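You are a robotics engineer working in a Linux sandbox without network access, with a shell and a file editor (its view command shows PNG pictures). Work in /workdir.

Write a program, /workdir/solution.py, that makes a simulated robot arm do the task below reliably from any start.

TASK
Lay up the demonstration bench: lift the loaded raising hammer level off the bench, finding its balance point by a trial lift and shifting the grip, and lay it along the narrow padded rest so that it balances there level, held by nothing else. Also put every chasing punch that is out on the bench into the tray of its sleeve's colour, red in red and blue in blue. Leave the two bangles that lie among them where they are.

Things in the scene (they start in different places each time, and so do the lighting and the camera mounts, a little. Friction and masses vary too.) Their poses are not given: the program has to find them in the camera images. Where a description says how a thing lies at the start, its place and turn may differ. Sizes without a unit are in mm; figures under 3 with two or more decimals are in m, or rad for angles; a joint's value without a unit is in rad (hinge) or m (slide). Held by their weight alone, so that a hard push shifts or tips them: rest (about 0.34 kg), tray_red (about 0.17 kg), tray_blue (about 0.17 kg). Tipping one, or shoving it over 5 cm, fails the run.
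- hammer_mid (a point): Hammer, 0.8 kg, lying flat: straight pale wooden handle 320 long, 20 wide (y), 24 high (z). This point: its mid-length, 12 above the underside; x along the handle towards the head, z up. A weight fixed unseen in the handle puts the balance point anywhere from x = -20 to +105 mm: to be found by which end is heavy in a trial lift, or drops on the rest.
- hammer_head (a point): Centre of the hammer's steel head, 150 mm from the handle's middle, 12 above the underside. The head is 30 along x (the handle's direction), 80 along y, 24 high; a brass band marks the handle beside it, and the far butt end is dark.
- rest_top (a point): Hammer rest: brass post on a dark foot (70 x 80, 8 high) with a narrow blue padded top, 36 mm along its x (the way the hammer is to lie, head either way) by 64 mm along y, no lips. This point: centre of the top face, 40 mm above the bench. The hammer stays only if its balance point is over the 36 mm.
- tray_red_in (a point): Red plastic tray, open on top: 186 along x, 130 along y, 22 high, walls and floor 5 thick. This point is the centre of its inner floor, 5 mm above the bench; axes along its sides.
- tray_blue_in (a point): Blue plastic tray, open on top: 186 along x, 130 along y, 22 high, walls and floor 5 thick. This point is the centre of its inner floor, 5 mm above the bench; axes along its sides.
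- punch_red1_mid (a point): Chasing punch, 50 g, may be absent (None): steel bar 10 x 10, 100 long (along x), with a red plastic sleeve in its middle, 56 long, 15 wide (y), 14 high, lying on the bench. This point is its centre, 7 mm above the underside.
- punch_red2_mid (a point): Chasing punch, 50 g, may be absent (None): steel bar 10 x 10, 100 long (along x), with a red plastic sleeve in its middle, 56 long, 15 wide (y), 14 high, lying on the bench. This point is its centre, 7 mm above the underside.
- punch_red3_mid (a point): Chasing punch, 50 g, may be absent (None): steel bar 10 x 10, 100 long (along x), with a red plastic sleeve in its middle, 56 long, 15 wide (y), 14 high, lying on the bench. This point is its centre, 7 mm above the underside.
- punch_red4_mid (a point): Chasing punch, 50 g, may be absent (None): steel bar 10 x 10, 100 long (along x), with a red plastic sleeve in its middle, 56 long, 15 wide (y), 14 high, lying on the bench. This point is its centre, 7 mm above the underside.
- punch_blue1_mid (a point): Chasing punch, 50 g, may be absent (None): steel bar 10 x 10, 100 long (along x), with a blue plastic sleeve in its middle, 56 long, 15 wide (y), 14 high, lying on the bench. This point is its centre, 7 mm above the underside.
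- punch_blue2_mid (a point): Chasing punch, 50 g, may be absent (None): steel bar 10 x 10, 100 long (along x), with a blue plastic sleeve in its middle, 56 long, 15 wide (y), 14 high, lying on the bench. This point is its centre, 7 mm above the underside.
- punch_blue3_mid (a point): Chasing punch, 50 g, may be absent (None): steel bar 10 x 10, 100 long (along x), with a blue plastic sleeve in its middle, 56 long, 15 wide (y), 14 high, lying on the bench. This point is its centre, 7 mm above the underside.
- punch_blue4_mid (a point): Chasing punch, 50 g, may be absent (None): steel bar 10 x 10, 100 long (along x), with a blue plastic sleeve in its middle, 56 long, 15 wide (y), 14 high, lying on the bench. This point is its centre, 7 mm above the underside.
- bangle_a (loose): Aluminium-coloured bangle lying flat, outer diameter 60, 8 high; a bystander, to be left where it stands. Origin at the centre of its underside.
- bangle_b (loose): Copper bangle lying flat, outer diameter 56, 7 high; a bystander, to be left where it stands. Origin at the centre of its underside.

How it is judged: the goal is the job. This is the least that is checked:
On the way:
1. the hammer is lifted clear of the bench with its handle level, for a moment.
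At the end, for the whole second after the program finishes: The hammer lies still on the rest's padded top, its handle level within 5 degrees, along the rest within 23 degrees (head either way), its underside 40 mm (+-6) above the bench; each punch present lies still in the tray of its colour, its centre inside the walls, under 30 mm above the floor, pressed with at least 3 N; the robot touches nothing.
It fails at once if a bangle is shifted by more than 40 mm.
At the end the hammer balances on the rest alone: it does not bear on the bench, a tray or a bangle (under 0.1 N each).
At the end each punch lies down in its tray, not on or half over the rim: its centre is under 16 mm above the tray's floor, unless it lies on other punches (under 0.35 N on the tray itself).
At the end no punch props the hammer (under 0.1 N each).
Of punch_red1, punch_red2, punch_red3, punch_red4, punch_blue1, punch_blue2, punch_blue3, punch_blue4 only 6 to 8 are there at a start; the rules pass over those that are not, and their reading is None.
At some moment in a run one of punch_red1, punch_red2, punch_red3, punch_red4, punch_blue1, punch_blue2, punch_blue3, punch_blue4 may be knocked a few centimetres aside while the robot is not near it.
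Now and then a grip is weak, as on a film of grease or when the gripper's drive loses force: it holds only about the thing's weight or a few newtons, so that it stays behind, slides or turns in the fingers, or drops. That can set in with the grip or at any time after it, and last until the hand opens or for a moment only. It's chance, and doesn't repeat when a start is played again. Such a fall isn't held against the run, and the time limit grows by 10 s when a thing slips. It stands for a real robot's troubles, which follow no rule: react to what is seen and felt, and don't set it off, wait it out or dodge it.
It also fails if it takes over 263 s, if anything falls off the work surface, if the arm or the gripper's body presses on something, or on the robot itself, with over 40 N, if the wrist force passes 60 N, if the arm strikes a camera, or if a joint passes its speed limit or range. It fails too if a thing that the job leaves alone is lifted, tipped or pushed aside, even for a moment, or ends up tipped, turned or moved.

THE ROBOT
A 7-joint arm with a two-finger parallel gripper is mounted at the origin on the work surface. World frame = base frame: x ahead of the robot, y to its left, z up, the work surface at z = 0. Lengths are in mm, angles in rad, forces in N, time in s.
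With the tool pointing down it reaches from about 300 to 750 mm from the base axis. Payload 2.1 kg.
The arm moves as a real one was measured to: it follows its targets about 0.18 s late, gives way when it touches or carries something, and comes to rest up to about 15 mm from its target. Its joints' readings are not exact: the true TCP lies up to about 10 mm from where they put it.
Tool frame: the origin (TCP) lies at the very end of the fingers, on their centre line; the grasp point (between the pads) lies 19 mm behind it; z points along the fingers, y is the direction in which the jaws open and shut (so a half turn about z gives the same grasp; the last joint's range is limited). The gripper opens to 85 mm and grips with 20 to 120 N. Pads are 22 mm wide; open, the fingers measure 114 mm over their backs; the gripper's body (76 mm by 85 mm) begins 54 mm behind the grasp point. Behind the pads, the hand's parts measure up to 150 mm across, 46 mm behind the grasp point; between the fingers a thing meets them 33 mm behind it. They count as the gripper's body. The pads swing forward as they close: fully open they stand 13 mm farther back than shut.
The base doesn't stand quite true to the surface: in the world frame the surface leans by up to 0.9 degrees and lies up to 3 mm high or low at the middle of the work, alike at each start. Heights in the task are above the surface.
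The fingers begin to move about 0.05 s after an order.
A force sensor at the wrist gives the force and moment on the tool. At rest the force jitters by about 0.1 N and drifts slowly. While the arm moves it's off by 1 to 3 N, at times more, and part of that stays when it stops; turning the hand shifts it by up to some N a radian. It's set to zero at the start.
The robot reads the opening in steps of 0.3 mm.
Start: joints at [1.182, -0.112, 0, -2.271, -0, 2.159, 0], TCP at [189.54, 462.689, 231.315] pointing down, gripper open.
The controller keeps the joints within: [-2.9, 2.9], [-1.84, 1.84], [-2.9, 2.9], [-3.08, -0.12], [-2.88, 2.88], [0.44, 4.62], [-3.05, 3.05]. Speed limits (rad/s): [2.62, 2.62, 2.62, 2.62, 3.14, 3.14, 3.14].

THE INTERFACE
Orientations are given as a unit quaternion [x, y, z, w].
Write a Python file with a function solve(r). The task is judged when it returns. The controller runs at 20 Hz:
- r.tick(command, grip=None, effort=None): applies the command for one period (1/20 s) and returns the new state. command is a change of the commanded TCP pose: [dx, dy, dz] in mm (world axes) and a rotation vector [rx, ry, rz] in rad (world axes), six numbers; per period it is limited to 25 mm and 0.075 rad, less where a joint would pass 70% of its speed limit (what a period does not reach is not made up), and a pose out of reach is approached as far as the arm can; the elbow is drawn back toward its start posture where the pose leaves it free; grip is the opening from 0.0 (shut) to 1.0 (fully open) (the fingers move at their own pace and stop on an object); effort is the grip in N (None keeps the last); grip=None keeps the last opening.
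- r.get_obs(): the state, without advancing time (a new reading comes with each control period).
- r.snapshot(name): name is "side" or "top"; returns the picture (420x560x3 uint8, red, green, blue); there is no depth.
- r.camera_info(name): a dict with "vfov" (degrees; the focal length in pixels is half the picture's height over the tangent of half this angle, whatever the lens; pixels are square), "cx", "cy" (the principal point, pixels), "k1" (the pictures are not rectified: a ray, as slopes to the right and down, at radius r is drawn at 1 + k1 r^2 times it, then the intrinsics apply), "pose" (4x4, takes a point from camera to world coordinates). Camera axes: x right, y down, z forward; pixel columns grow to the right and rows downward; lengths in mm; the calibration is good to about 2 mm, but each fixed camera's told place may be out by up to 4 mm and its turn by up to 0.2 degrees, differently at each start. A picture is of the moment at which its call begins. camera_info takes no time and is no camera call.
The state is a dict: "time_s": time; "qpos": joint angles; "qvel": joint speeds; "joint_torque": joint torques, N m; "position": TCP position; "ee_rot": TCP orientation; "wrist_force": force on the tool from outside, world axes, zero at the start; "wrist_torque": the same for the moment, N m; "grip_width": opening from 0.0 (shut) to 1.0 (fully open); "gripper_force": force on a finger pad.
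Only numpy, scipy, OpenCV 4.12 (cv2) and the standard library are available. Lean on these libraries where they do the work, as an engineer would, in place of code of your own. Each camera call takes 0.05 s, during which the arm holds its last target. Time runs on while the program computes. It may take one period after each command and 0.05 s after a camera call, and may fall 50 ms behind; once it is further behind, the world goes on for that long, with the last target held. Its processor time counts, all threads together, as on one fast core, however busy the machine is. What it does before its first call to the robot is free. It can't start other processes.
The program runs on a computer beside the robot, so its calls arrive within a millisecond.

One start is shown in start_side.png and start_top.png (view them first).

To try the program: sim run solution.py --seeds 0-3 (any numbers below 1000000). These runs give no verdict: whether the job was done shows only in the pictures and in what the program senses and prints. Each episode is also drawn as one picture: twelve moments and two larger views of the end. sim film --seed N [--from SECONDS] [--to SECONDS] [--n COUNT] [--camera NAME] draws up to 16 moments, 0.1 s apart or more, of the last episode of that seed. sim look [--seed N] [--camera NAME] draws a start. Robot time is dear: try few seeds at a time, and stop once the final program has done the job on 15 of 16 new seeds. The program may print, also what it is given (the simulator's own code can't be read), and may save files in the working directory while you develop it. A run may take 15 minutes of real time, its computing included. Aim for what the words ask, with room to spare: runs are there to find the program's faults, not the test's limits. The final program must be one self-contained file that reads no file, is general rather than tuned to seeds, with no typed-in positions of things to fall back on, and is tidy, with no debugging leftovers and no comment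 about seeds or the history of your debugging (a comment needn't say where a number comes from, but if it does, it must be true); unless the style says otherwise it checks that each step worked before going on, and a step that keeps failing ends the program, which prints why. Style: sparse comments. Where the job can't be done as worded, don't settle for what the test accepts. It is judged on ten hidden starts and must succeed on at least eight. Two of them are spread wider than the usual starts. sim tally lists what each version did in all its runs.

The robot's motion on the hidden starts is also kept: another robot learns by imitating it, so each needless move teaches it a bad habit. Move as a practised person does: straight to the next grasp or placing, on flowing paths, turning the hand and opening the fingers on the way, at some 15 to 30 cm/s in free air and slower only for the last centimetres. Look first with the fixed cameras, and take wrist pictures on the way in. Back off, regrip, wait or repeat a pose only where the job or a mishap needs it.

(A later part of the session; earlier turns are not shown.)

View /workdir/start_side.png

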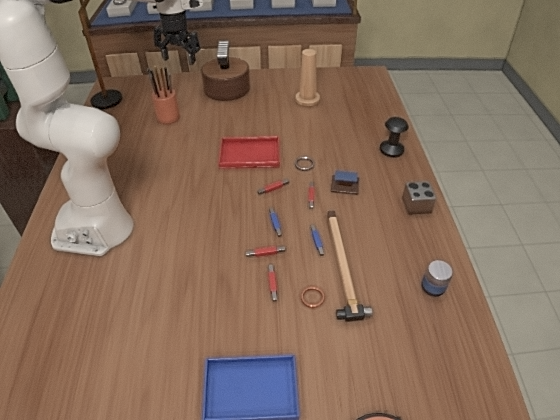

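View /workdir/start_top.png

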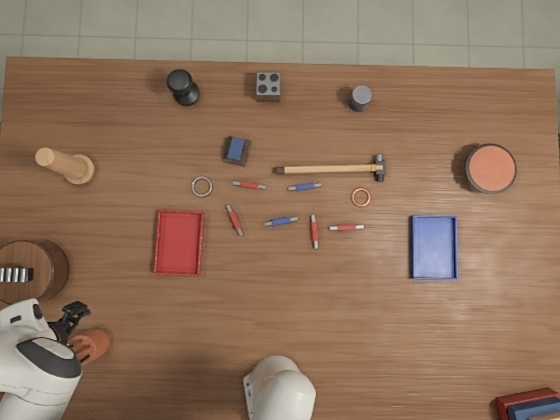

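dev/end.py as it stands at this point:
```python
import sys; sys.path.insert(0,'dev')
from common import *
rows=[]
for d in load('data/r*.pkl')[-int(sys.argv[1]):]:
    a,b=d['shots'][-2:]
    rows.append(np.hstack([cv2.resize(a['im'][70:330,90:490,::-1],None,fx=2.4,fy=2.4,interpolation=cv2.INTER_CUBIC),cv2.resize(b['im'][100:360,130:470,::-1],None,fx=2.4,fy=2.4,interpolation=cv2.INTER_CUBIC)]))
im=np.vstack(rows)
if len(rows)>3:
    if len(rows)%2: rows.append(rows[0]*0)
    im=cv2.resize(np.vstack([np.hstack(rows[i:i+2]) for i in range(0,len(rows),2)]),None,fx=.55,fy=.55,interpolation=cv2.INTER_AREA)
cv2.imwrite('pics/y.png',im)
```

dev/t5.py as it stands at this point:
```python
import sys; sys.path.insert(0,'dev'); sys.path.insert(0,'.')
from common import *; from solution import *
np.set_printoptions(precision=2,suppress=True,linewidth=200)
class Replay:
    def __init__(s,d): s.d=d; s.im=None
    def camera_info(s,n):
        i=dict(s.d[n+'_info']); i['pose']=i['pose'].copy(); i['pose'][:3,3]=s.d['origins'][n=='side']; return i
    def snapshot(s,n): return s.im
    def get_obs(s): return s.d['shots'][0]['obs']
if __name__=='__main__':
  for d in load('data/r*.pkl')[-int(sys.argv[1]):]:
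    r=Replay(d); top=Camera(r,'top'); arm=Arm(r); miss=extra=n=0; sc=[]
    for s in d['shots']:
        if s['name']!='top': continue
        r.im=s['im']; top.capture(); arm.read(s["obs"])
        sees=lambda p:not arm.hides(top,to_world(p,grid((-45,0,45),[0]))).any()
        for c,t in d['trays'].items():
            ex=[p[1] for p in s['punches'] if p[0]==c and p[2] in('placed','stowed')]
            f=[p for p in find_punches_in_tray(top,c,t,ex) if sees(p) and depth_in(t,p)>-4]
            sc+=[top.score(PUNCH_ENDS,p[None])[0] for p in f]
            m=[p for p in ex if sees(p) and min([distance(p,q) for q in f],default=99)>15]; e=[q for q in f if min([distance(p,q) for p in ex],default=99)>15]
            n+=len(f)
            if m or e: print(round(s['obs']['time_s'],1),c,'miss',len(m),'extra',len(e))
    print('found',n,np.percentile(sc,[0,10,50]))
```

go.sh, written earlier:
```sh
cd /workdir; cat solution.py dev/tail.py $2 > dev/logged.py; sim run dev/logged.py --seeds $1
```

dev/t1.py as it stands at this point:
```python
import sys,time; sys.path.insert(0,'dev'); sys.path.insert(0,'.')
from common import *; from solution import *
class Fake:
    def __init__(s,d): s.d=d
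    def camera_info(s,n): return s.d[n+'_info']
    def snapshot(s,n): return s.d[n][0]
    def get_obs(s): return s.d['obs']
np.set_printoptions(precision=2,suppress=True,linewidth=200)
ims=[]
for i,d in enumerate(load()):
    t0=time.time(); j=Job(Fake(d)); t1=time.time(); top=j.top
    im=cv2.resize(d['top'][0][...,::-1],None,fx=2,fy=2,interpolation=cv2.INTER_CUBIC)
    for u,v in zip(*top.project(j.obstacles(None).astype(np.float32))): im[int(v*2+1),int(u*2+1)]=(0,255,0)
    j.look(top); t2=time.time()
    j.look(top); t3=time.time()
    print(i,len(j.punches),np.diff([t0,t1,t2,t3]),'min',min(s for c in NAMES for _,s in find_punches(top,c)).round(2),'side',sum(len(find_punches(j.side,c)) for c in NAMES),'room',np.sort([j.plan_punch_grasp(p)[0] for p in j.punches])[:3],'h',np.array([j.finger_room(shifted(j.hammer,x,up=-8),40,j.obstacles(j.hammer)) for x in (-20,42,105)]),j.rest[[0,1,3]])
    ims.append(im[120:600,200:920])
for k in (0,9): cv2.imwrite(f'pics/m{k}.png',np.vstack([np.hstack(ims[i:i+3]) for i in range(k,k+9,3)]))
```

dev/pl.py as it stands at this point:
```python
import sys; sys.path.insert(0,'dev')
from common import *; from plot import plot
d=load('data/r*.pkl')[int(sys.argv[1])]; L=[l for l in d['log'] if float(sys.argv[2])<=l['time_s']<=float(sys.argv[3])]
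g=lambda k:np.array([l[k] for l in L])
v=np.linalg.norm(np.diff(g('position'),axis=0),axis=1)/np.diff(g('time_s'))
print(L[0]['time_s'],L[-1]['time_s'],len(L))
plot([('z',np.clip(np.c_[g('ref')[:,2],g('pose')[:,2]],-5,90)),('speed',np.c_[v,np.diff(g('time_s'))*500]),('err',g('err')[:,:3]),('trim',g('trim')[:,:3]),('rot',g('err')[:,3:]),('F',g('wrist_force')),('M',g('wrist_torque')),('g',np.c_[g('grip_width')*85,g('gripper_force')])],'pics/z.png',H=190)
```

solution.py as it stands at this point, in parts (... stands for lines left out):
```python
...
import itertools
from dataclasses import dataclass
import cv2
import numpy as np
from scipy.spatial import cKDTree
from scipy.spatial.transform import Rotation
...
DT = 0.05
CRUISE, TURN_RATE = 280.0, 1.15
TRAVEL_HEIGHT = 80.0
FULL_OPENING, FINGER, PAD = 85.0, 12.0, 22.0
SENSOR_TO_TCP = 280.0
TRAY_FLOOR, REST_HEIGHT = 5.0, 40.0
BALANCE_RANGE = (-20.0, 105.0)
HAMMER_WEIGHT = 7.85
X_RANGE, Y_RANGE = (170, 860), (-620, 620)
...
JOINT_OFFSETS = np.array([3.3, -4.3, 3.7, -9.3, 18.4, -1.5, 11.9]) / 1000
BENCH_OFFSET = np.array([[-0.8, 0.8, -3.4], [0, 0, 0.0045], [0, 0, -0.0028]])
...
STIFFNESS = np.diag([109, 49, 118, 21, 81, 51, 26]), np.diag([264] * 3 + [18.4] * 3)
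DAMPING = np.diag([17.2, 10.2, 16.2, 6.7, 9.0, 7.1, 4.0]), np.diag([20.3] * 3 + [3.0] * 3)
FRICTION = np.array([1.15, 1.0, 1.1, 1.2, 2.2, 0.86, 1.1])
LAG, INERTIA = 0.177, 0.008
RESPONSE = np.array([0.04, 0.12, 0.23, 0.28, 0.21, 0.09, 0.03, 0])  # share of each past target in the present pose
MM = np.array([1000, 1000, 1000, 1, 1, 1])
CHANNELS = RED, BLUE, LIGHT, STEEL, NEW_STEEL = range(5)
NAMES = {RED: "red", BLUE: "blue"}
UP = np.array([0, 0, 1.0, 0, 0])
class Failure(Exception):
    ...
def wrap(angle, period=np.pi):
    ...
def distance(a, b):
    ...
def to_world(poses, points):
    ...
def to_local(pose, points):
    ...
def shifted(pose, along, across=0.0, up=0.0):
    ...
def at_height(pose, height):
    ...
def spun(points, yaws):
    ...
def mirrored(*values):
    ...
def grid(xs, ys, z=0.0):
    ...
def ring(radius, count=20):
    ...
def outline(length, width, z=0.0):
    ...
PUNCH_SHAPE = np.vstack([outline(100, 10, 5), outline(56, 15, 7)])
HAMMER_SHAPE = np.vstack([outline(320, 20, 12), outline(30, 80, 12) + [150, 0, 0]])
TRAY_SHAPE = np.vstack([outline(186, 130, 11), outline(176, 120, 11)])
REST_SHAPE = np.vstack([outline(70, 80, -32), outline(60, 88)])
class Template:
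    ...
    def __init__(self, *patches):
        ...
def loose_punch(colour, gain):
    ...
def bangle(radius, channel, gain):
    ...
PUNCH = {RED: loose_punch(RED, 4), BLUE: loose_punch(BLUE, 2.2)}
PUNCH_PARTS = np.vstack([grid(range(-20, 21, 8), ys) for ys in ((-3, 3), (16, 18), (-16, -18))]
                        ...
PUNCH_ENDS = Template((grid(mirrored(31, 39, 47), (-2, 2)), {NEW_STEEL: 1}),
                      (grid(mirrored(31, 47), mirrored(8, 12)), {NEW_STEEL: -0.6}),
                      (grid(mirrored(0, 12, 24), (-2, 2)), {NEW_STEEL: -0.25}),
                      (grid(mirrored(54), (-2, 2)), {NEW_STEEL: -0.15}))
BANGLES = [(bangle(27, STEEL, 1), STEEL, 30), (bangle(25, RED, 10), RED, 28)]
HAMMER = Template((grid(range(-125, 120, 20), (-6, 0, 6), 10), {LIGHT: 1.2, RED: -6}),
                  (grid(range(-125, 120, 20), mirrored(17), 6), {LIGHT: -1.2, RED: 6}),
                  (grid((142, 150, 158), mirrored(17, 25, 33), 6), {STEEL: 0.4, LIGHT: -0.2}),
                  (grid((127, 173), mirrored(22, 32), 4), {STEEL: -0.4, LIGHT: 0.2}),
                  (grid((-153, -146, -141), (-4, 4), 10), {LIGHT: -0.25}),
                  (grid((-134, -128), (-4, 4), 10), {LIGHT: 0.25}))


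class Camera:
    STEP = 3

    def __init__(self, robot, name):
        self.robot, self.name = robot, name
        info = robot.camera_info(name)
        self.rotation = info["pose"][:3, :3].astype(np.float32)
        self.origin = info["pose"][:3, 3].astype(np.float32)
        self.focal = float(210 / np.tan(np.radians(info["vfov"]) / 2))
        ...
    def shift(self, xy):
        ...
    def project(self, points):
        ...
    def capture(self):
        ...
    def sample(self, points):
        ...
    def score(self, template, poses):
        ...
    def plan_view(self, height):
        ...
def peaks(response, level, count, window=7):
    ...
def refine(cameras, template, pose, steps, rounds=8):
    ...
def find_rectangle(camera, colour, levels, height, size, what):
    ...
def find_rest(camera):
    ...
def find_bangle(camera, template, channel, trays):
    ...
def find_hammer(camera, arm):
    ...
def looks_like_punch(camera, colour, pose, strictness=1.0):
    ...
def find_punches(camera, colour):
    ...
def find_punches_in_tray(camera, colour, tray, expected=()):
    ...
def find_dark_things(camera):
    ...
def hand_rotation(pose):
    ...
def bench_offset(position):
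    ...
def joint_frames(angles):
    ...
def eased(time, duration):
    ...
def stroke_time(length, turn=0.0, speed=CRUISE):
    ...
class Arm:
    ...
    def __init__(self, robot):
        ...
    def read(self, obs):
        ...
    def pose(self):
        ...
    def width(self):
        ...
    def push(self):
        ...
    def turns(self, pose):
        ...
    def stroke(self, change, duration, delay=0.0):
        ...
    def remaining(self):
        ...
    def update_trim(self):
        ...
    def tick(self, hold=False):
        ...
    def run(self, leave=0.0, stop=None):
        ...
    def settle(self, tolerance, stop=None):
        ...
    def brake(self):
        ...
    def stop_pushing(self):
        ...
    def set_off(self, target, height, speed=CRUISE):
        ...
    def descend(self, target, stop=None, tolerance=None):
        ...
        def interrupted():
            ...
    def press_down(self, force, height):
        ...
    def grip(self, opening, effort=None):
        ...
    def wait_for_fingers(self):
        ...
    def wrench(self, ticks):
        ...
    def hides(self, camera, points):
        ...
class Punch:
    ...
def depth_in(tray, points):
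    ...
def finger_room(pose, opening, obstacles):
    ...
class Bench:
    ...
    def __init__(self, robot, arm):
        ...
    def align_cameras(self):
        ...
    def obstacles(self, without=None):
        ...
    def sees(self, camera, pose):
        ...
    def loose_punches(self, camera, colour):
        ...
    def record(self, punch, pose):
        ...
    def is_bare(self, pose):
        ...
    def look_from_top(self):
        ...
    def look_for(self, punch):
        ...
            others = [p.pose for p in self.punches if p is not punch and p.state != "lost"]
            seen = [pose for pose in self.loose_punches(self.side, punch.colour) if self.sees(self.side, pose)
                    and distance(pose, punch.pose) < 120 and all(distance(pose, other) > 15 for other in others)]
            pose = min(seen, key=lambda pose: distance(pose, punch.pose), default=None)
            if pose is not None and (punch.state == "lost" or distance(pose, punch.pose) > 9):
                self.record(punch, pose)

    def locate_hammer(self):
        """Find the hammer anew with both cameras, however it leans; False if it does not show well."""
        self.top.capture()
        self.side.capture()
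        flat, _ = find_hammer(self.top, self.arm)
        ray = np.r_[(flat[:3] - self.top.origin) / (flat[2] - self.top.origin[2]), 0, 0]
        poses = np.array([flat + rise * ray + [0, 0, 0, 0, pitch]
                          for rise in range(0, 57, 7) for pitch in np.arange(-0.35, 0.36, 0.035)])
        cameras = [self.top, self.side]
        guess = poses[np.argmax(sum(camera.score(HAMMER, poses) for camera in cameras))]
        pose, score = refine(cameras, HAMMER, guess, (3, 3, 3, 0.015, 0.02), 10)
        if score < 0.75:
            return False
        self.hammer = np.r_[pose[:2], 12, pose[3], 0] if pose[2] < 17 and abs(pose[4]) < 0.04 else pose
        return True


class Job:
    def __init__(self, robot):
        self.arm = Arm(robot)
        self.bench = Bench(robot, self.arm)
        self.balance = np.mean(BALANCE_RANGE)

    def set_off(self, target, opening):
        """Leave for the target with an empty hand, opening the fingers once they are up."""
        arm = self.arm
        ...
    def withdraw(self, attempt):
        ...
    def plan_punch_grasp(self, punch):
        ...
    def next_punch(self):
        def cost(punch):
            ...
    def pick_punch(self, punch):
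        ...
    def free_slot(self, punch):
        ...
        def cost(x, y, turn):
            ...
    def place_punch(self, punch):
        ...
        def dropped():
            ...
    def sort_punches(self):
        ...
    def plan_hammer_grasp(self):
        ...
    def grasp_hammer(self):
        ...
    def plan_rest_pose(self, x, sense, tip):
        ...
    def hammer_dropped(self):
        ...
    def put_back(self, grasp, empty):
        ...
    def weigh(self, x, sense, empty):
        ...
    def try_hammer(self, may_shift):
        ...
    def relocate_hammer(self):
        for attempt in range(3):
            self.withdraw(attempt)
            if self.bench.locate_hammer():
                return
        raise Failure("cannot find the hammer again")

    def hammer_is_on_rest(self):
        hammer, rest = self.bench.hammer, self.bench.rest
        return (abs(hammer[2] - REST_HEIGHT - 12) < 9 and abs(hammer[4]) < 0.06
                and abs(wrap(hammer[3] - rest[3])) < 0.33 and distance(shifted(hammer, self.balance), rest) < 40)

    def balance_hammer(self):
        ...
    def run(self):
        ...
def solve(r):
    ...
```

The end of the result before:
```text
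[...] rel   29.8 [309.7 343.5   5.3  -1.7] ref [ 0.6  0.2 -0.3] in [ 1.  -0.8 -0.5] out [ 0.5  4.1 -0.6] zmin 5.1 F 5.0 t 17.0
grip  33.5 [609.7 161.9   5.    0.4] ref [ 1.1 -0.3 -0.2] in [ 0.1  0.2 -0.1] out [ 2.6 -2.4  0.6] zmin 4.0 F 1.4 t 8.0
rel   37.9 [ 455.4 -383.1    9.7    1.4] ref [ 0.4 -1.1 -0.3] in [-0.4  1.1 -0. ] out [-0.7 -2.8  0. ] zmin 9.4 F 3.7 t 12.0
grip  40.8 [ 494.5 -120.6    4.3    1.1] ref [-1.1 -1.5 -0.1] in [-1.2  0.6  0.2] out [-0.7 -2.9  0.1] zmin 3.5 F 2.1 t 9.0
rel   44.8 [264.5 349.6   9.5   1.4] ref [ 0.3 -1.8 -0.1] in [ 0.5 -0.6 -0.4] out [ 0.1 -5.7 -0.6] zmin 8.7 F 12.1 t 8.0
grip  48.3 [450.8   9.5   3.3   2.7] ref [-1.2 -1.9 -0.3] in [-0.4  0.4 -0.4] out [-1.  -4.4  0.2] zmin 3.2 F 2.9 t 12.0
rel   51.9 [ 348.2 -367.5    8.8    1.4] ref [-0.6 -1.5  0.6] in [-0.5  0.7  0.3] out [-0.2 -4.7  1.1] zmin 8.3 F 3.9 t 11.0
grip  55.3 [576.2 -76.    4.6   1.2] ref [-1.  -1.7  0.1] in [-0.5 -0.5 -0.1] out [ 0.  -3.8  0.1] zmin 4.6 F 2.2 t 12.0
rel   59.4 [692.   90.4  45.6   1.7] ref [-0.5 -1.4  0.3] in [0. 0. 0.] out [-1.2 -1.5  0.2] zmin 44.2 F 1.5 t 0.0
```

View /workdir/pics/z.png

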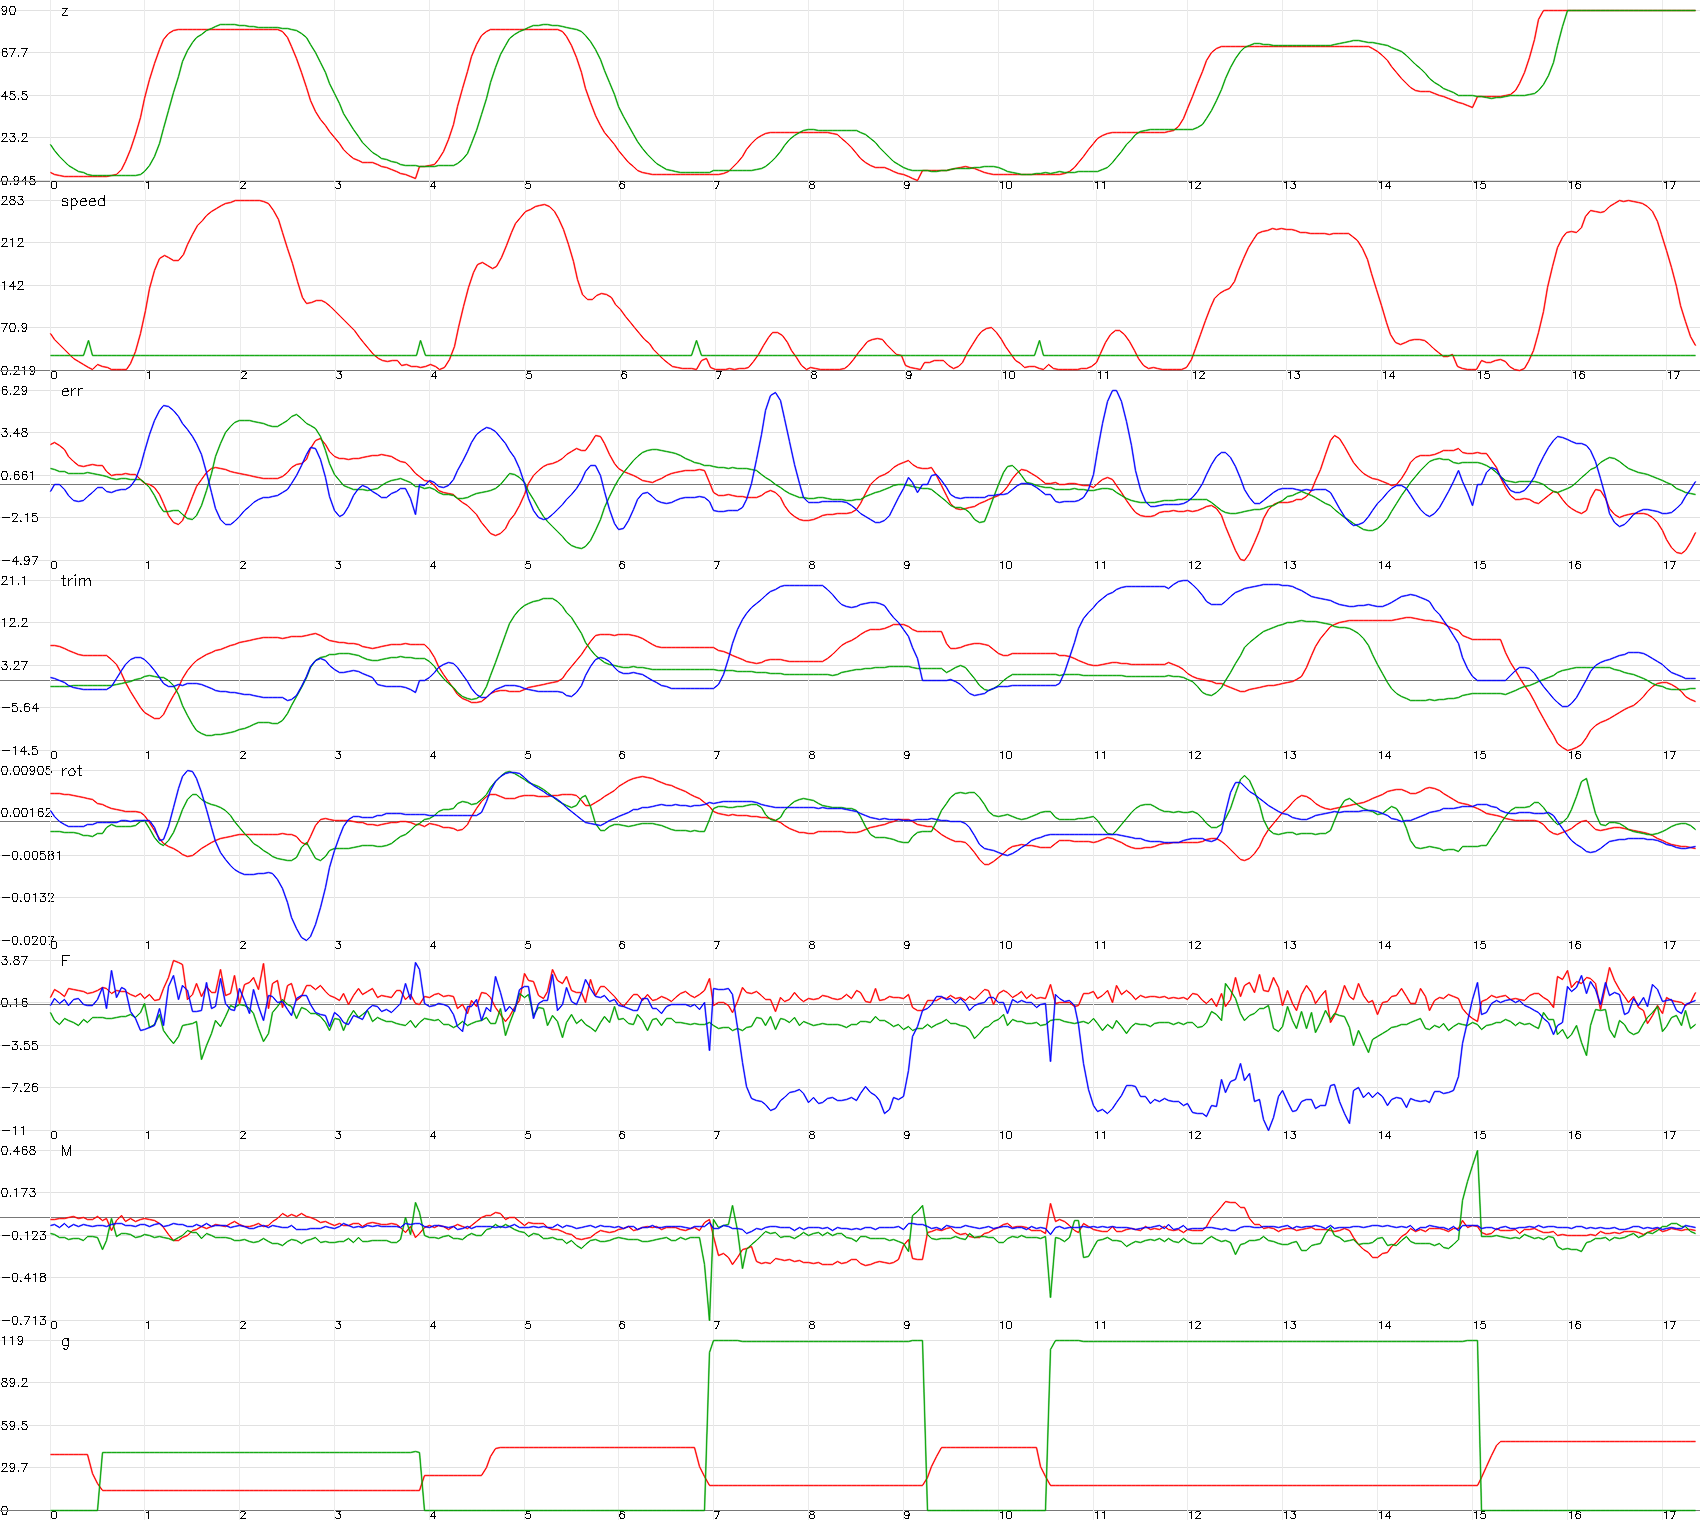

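```bash
cd /workdir; python3 - <<'E'
s=open('solution.py').read()
a='''        return (abs(hammer[2] - REST_HEIGHT - 12) < 9 and abs(hammer[4]) < 0.06
                and abs(wrap(hammer[3] - rest[3])) < 0.33 and distance(shifted(hammer, self.balance), rest) < 40)'''
assert a in s
s=s.replace(a,'''        ends = to_world(hammer, grid((-160, 160), [0]))[:, 2] - (REST_HEIGHT + 12)
        return (np.abs(ends).max() < 13 and abs(wrap(hammer[3] - rest[3])) < 0.33
                and distance(shifted(hammer, self.balance), rest) < 40)''')
open('solution.py','w').write(s)
E
cat > dev/faults.py <<'E'

_S=dict(n=0,slots=0,rest=0,open=0,drop=None)
_fs=Job.free_slot; _pr=Job.plan_rest_pose; _tk=_Rec.tick
def _free(self,p):
    s=_fs(self,p); _S['slots']+=1
    if _S['slots']==1: _S['drop']=24; print('INJECT punch drop')
    if _S['slots']==3: print('INJECT rim'); s=shifted(s,24)
    if _S['slots']==5: _S['drop']=-1; _S['slot']=s; print('INJECT drop near tray')
    return s
def _rest(self,*a):
    p=_pr(self,*a); _S['rest']+=1
    if _S['rest']==1: _S['drop']=20; print('INJECT hammer drop')
    if _S['rest']==2: print('INJECT off balance'); p=shifted(p,27)
    return p
def _tick(s,c,grip=None,effort=None):
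    if _S['drop']==-1:
        if distance(_J[-1].arm.pose,_S['slot'])<75: _S['drop']=1
    if _S['drop'] and _S['drop']>0:
        _S['drop']-=1
        if _S['drop']==0: _S['open']=4
    if _S['open']>0: _S['open']-=1; grip=.33
    return _tk(s,c,grip,effort)
Job.free_slot=_free; Job.plan_rest_pose=_rest; _Rec.tick=_tick
_lh=Bench.locate_hammer
def _loc(self):
    ok=_lh(self); print('located',ok,self.hammer); return ok
Bench.locate_hammer=_loc
E
sh dev/go.sh 9-10 dev/faults.py; python3 dev/end.py 2
```

View /workdir/pics/y.png

```text
seed 9: ran (130.14 s, 1.24 s of it while the program computed)
  peaks (forces smoothed over 0.04 s; joint_speed as a share of its limit): {'wrist_N': 15.03, 'joint_speed': 0.53}
  printed:
    [3.3] INJECT punch drop
    [3.9] a red punch slipped from the fingers
    [13.3] INJECT rim
    [13.9] a blue punch slipped from the fingers
    [23.3] INJECT drop near tray
    [25.4] a blue punch slipped from the fingers
    [57.5] lifted at 42 mm: 7.7 N, balance point at 9 mm
    [61.5] lifted at 9 mm: 8.0 N, balance point at 7 mm
    [61.5] INJECT hammer drop
    [62.8] the hammer slipped from the fingers on the way
    [65.0] located True [596.74 134.11  12.     1.79   0.  ]
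    [65.0] the hammer is not on its rest
    [69.1] lifted at 7 mm: 8.0 N, balance point at 5 mm
    [69.1] INJECT off balance
    [73.8] located True [599.08 -81.72  46.09   1.71   0.26]
    [73.8] the hammer is not on its rest
    [78.4] lifted at 5 mm: 8.0 N, balance point at 45 mm
    [82.4] located True [ 609.97 -150.25   43.73    1.7    -0.19]
    [82.4] the hammer is not on its rest
    [86.8] lifted at 45 mm: 8.1 N, balance point at -22 mm
    [90.7] located True [599.79 -78.78  46.48   1.71   0.25]
    [90.7] the hammer is not on its rest
    [95.2] lifted at -22 mm: 8.1 N, balance point at 44 mm
    [99.2] located True [ 609.87 -150.49   43.45    1.7    -0.2 ]
    [99.2] the hammer is not on its rest
    [103.7] lifted at 44 mm: 7.8 N, balance point at -20 mm
    [107.4] located True [600.59 -80.84  47.17   1.71   0.26]
    [107.4] the hammer is not on its rest
    [112.1] lifted at -20 mm: 8.3 N, balance point at 46 mm
    [116.1] located True [ 615.09 -152.     21.66    1.67   -0.02]
    [116.1] the hammer is not on its rest
    [118.2] missed the hammer's handle
    [120.0] located True [ 610.38 -153.49   44.99    1.7    -0.21]
    [120.0] the hammer is not on its rest
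    [124.6] lifted at 46 mm: 8.1 N, balance point at -22 mm
    [128.4] located True [599.53 -79.19  48.52   1.71   0.23]
    [128.4] the hammer is not on its rest
    [128.4] stopped: the hammer could not be balanced on its rest
    [(0, 'stowed', 1), (0, 'stowed', 1), (0, 'stowed', 2), (1, 'stowed', 2), (1, 'stowed', 1), (1, 'stowed', 2)] balance -22 hammer [599.53 -79.19  48.52   1.71   0.23] on pad [4.85 2.65]
seed 10: ran (116.72 s, 1.32 s of it while the program computed)
  peaks (forces smoothed over 0.04 s; joint_speed as a share of its limit): {'wrist_N': 12.86, 'joint_speed': 0.55}
  printed:
    [3.6] INJECT punch drop
    [5.2] a blue punch slipped from the fingers
    [16.0] INJECT rim
    [28.5] INJECT drop near tray
    [30.8] a blue punch slipped from the fingers
    [61.2] lifted at 42 mm: 7.7 N, balance point at 35 mm
    [64.6] lifted at 35 mm: 7.7 N, balance point at 35 mm
    [64.6] INJECT hammer drop
    [65.9] the hammer slipped from the fingers on the way
    [68.3] located True [688.17 -51.38  12.     1.74   0.  ]
    [68.3] the hammer is not on its rest
    [72.7] lifted at 35 mm: 7.8 N, balance point at 36 mm
    [72.7] INJECT off balance
    [77.9] located True [662.35 229.22  28.56   4.91  -0.08]
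    [77.9] the hammer is not on its rest
    [82.9] lifted at 46 mm: 7.9 N, balance point at -28 mm
    [86.8] located True [658.71 235.38  24.84   1.77   0.1 ]
    [86.8] the hammer is not on its rest
    [89.3] missed the hammer's handle
    [91.5] located True [656.04 238.85  33.3    1.76   0.16]
    [91.5] the hammer is not on its rest
    [94.0] missed the hammer's handle
    [96.1] located True [659.11 235.34  27.37   1.78   0.11]
    [96.1] the hammer is not on its rest
    [98.8] missed the hammer's handle
    [100.9] located True [656.95 238.96  33.28   1.76   0.16]
    [100.9] the hammer is not on its rest
    [103.4] missed the hammer's handle
    [105.5] located True [659.62 236.26  28.23   1.78   0.12]
    [105.5] the hammer is not on its rest
    [108.3] missed the hammer's handle
    [110.4] located True [658.74 239.06  32.51   1.77   0.16]
    [110.4] the hammer is not on its rest
    [112.9] missed the hammer's handle
    [115.1] located True [658.77 239.84  33.12   1.77   0.17]
    [115.1] the hammer is not on its rest
    [115.1] stopped: the hammer could not be balanced on its rest
    [(0, 'stowed', 1), (0, 'stowed', 1), (0, 'stowed', 2), (0, 'stowed', 1), (1, 'stowed', 1), (1, 'stowed', 1), (1, 'stowed', 1), (1, 'stowed', 1)] balance -28 hammer [658.77 239.84  33.12   1.77   0.17] on pad [-18.85  -2.3 ]
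seed 9 drawn, picture: /workdir/pics/film_35_9.png
seed 10 drawn, picture: /workdir/pics/film_35_10.png
2 run
```

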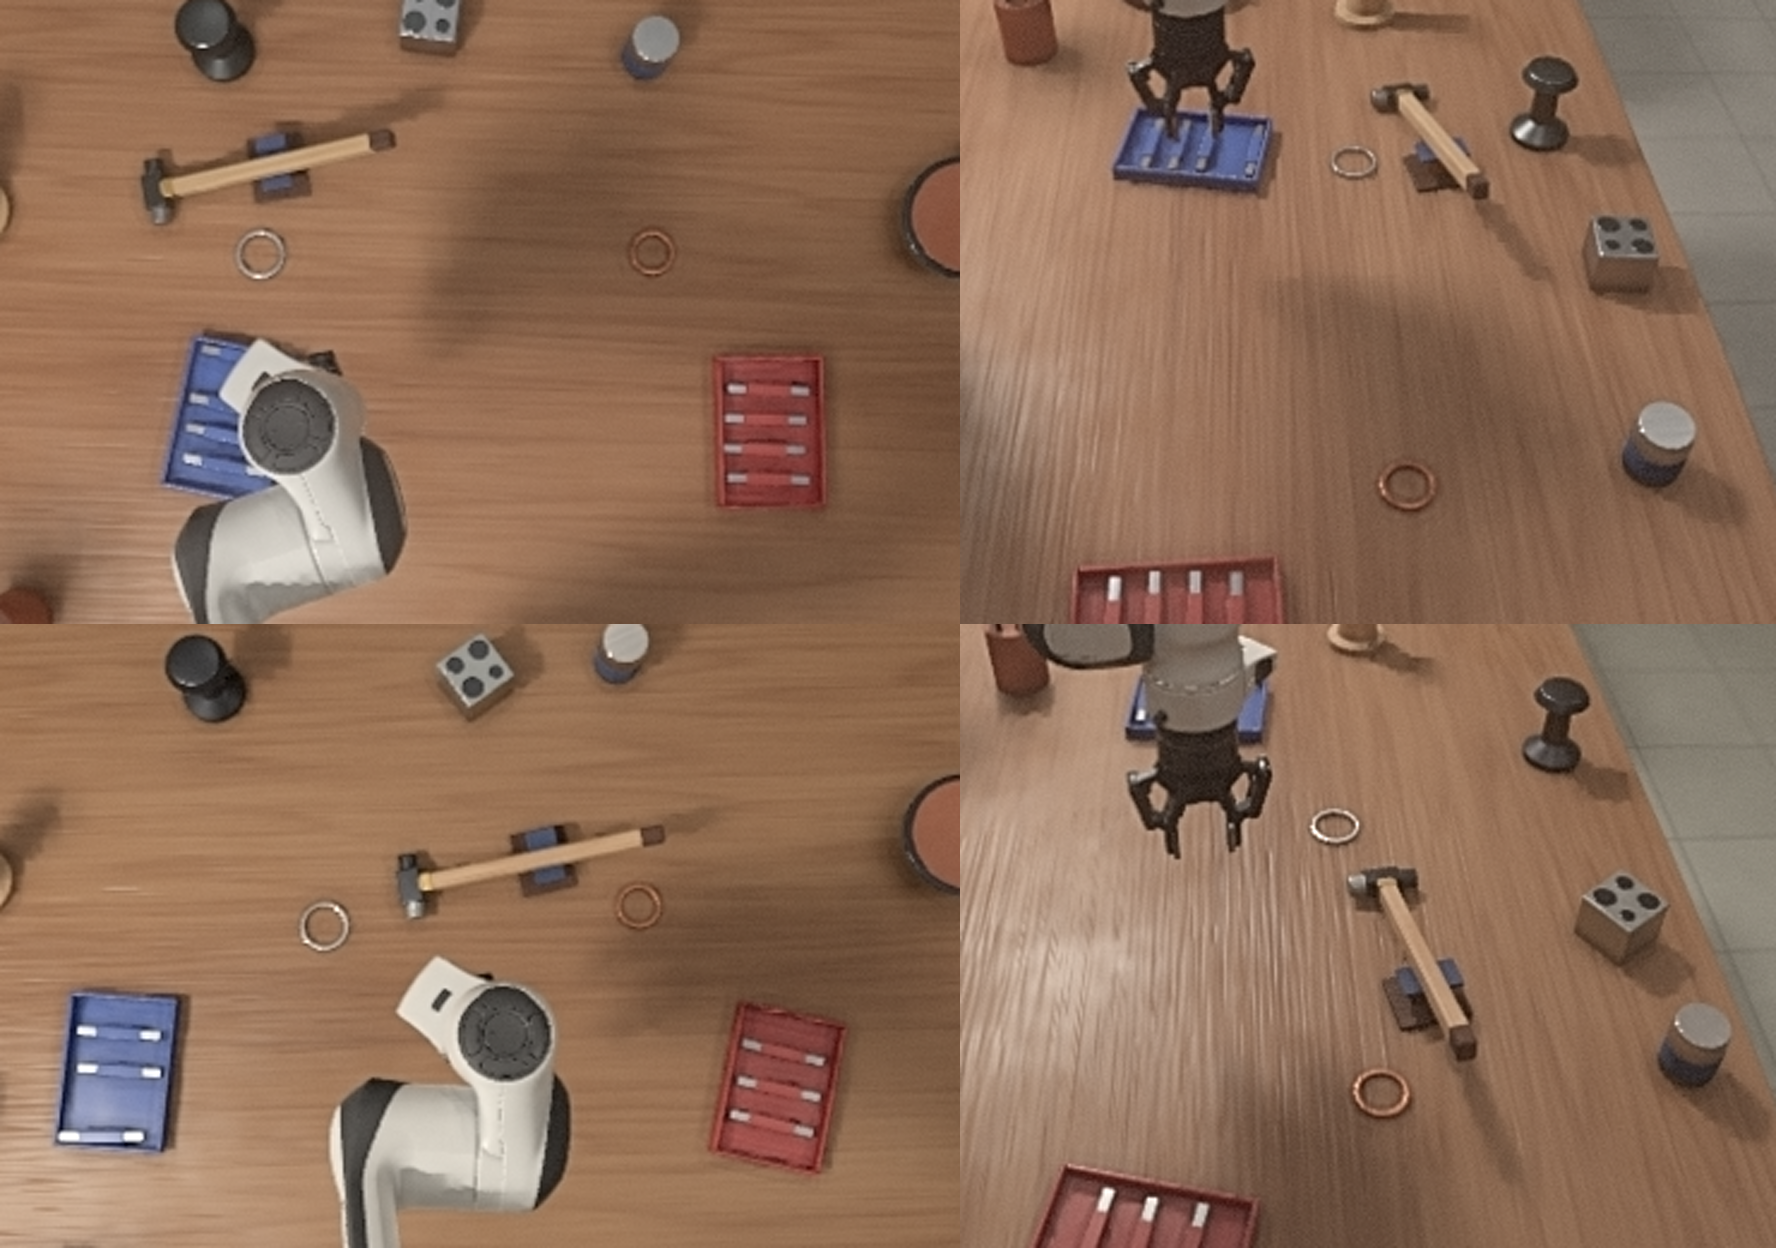

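```bash
cd /workdir; python3 - <<'E'
s=open('solution.py').read()
def rep(a,b):
    global s
    assert s.count(a)==1,(s.count(a),a)
    s=s.replace(a,b)
def between(a,b,new):
    global s
    i=s.index(a); j=s.index(b,i); s=s[:i]+new+s[j:]
rep('''

class Camera:''','''HEAD = Template((np.vstack([grid((-11, 11), mirrored(14, 22, 30), z) for z in (-8, 8)]), {STEEL: 1.2, LIGHT: -0.6}),
                (np.vstack([grid((-22, 22), mirrored(16, 26), z) for z in (-13, 13)]), {STEEL: -1.2, LIGHT: 0.6}))
BUTT = Template((grid((-6, 1, 8), (-5, 0, 5), 12), {LIGHT: -1.3, RED: 2}),
                (grid((16, 22, 34), (-5, 0, 5), 12), {LIGHT: 0.9, RED: -3}),
                (grid((-6, 6), mirrored(20), 6), {LIGHT: 0.4, RED: 1}))


class Camera:''')
between("    def locate_hammer(self):","\n\nclass Job:",'''    def locate_end(self, template, guess):
        """Triangulate one end of the hammer from where the top camera would have it on the bench."""
        cameras = [self.top, self.side]
        ray = np.r_[(guess[:3] - self.top.origin) / (guess[2] - self.top.origin[2]), 0, 0]
        places = np.array([shifted(guess, a, b) for a in range(-36, 37, 4) for b in (-5, 0, 5)])
        poses = (places[:, None] + np.arange(-4, 100, 4)[:, None] * ray).reshape(-1, 5)
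        best = poses[np.argmax(sum(camera.score(template, poses) for camera in cameras))]
        return refine(cameras, template, best, (2, 2, 2, 0, 0), 6)

    def locate_hammer(self):
        """Find the hammer in the latest pictures, however it leans; False if it does not show well."""
        line, score = find_hammer(self.top, self.arm)
        options = [(self.locate_end(HEAD, shifted(pose, 150)), self.locate_end(BUTT, shifted(pose, -150)))
                   for pose in (line, line + [0, 0, 0, np.pi, 0])]
        (head, head_score), (butt, butt_score) = max(options, key=lambda ends: ends[0][1] + ends[1][1])
        axis = (head - butt)[:3]
        self.debug = score, head_score, butt_score, np.linalg.norm(axis), head[2], butt[2], options[0][0][1] + options[0][1][1], options[1][0][1] + options[1][1][1]
        if score < 0.5 or abs(np.linalg.norm(axis) - 300) > 15:
            return False
        self.hammer = np.r_[(head + butt)[:3] / 2, np.arctan2(axis[1], axis[0]), np.arctan2(-axis[2], np.hypot(*axis[:2]))]
        if max(head[2], butt[2]) < 22:
            flat = np.r_[self.hammer[:2], 12, self.hammer[3], 0]
            self.hammer, _ = refine([self.top, self.side], HAMMER, flat, (2, 2, 0, 0.01, 0))
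        return True
''')
rep("            self.withdraw(attempt)\n            if self.bench.locate_hammer():","            self.withdraw(attempt)\n            self.bench.top.capture()\n            self.bench.side.capture()\n            if self.bench.locate_hammer():")
open('solution.py','w').write(s)
E
cat > dev/t7.py <<'E'
from t5 import *
exec(open('dev/t1.py').read().split('class Fake')[1].join(['class Fake','']).split('ims=[]')[0])
if len(sys.argv)<2:
  for i,d in enumerate(load()):
    b=Job(Fake(d)).bench; h=b.hammer.copy(); ok=b.locate_hammer(); print('start',i,ok,np.array(b.debug),(b.hammer-h)[:3],wrap(b.hammer[3]-h[3],2*np.pi).round(2))
for d in load('data/r*.pkl')[-int(sys.argv[1] if len(sys.argv)>1 else 6):]:
    r=Replay(d); arm=Arm(r); b=Bench.__new__(Bench); b.arm=arm; b.side=Camera(r,'side'); b.top=Camera(r,'top'); S=d['shots'][2:-2]
    for s,t in zip(S,S[1:]):
        if s['name']=='top' and t['name']=='side' and s['i']==t['i']:
            arm.read(s['obs']); r.im=s['im']; b.top.capture(); r.im=t['im']; b.side.capture(); t0=time.time(); ok=b.locate_hammer(); print(round(s['obs']['time_s']),ok,np.array(b.debug),b.hammer,round(time.time()-t0,2))
    print()
E
sed -i '1a import time' dev/t7.py; OMP_NUM_THREADS=1 python3 dev/t7.py
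python3 - <<'E'
import sys; sys.path.insert(0,'dev')
from t5 import *
for d in load('data/r*.pkl')[-2:]:
    L=[l for l in d['log'] if l['time_s']>70 and l['gripper_force']==0 and abs(l['wrist_force'][2])<1.5 and np.abs(l['qvel']).max()<.15]
    z=np.array([R.from_quat(l['ee_rot']).apply([0,0,1]) for l in L]); M=1000*np.array([l['wrist_torque'] for l in L])
    c=np.cross(z,[0,0,-1]); k=np.polyfit(c[:,0],M[:,0],1); print(len(L),k,np.std(M[:,0]-np.polyval(k,c[:,0])))
E
```

```text
start 0 True [  1.18   0.38   0.82 299.08   9.44  12.16   1.2    0.5 ] [0.19 0.15 0.  ] -0.0
start 1 True [  1.41   0.35   0.76 295.19  23.     8.31   1.11   0.69] [ 0.07 -0.33  3.65] 0.02
start 2 True [  1.23   0.29   0.66 299.57  23.45  12.     0.95   0.44] [-3.44  1.18  5.72] -0.0
start 3 True [  1.26   0.32   0.72 297.01   9.18  11.15   1.04   0.53] [1.49 0.95 0.  ] 0.0
start 4 True [  1.36   0.45   0.81 313.    23.48 104.42   1.26   0.68] [-12.19   6.75  51.95] 0.09
start 5 True [  1.26   0.3    0.9  299.37  14.16  12.     1.2    0.83] [0.43 2.49 0.  ] 0.0
start 6 True [  1.07   0.29   0.72 297.89  26.04  10.1    1.01   0.62] [-0.51  0.27  6.07] 0.01
start 7 True [  1.15   0.35   0.79 298.05  15.9    9.28   1.14   0.69] [ 0.65 -0.07  0.  ] -0.0
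start 8 True [  0.95   0.32   0.84 299.58   7.4    9.14   1.16   0.79] [-0.55  0.07  0.  ] 0.0
start 9 True [  1.26   0.32   0.82 297.42  23.28  10.66   1.15   0.7 ] [ 1.56 -1.13  4.97] 0.01
start 10 True [  1.37   0.35   0.76 300.65   6.03  10.36   1.11   0.72] [ 0.58 -0.85  0.  ] -0.01
start 11 True [  1.31   0.36   0.87 297.61   8.21   7.6    1.23   0.72] [ 0.08 -0.81  0.  ] 0.0
start 12 True [  1.28   0.48   0.75 297.38  10.35  11.38   1.23   0.76] [ 1.29 -0.33  0.  ] 0.01
start 13 True [  0.97   0.31   0.64 297.31  26.96  10.     0.95   0.6 ] [-0.32  0.27  6.48] 0.03
start 14 True [  1.3    0.29   0.73 296.54  27.04   6.26   1.02   0.69] [-0.34  0.06  4.65] -0.0
start 15 True [  0.96   0.33   0.63 295.15   7.84   6.88   0.96   0.68] [-1.4  -0.37  0.  ] -0.01
start 16 True [  1.32   0.33   0.89 300.35   5.6    8.52   1.23   0.87] [-1.6  -0.24  0.  ] 0.0
start 17 True [  1.03   0.37   0.7  294.88  14.51  12.32   1.07   0.89] [0.02 0.17 0.  ] 0.01
start 18 True [  1.1    0.41   0.77 296.3    8.51  12.8    1.18   0.72] [-0.24  1.95  0.  ] -0.0
start 19 True [  0.82   0.34   0.78 299.59  24.72   9.49   1.12   0.59] [-0.22 -1.07  5.1 ] 0.01
55 True [  1.06   0.36   0.81 298.65  55.22  50.58   1.17   0.65] [ 593.94 -142.65   52.9    -1.42   -0.02] 0.22

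62 True [  1.4    0.36   0.97 299.4   56.7   52.18   1.33   0.76] [ 655.23 -149.35   54.44   -1.79   -0.02] 0.23

70 True [  1.02   0.29   0.77 296.4   49.16  48.39   1.06   0.77] [634.92 159.75  48.78  -1.69  -0.  ] 0.21

62 True [  1.26   0.32   0.85 297.25  46.16  48.66   1.17   0.68] [694.94  47.87  47.41   1.66   0.01] 0.13

68 True [  1.24   0.3    0.85 298.19  20.74   8.53   1.15   0.71] [687.87 -52.18  12.     1.74   0.  ] 0.16
78 True [  1.15   0.26   0.85 296.96  16.66  90.58   0.66   1.11] [654.31 236.6   53.62   1.73   0.25] 0.13
87 True [  1.18   0.26   0.85 297.4   15.6   85.78   1.11   0.7 ] [649.74 236.73  50.69   1.73   0.24] 0.13
91 True [  1.18   0.25   0.84 297.22  16.28  86.8    1.09   0.69] [652.01 237.17  51.54   1.75   0.24] 0.14
96 True [  1.17   0.26   0.85 295.92  17.1   86.38   1.11   0.7 ] [652.88 236.87  51.74   1.76   0.24] 0.13
101 True [  1.17   0.26   0.84 297.68  15.24  86.38   1.1    0.69] [653.55 237.57  50.81   1.76   0.24] 0.13
106 True [  1.19   0.26   0.85 295.69  15.5   84.85   1.11   0.69] [653.76 238.34  50.17   1.76   0.24] 0.13
110 True [  1.2    0.27   0.85 298.88  15.    87.07   1.12   0.68] [652.89 237.22  51.04   1.75   0.24] 0.14
115 True [  1.19   0.26   0.83 295.71  15.75  84.66   1.1    0.68] [654.   238.28  50.21   1.76   0.24] 0.13

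65 True [  0.95   0.3    0.86 303.02   3.28   8.98   1.16   0.83] [596.26 133.24  12.     1.79   0.  ] 0.14
74 True [  1.25   0.3    0.91 300.31   9.14  76.3    1.21   0.69] [599.52 -77.38  42.72   1.7    0.23] 0.13
82 True [  1.17   0.31   0.87 297.34  70.49  15.18   1.18   0.76] [ 611.64 -152.21   42.84    1.7    -0.19] 0.13
91 True [  1.23   0.32   0.89 296.87  10.54  76.78   1.22   0.69] [599.95 -76.59  43.66   1.71   0.23] 0.12
99 True [  1.15   0.31   0.86 295.5   75.33  15.18   1.18   0.76] [ 611.07 -154.76   45.26    1.7    -0.2 ] 0.13
107 True [  1.21   0.32   0.89 296.97  11.16  77.68   1.22   0.65] [600.17 -79.66  44.42   1.71   0.23] 0.13
116 True [  1.16   0.31   0.87 296.94  72.45  14.56   1.17   0.76] [ 610.71 -154.36   43.5     1.7    -0.2 ] 0.14
120 True [  1.17   0.32   0.87 297.99  71.8   15.58   1.19   0.78] [ 612.15 -154.9    43.69    1.7    -0.19] 0.14
128 True [  1.24   0.33   0.89 299.42   6.52  77.04   1.22   0.7 ] [600.55 -77.42  41.78   1.71   0.24] 0.15

152 [1436.99  -54.25] 12.475941641167397
240 [1371.08  -58.93] 9.299734194330401
```

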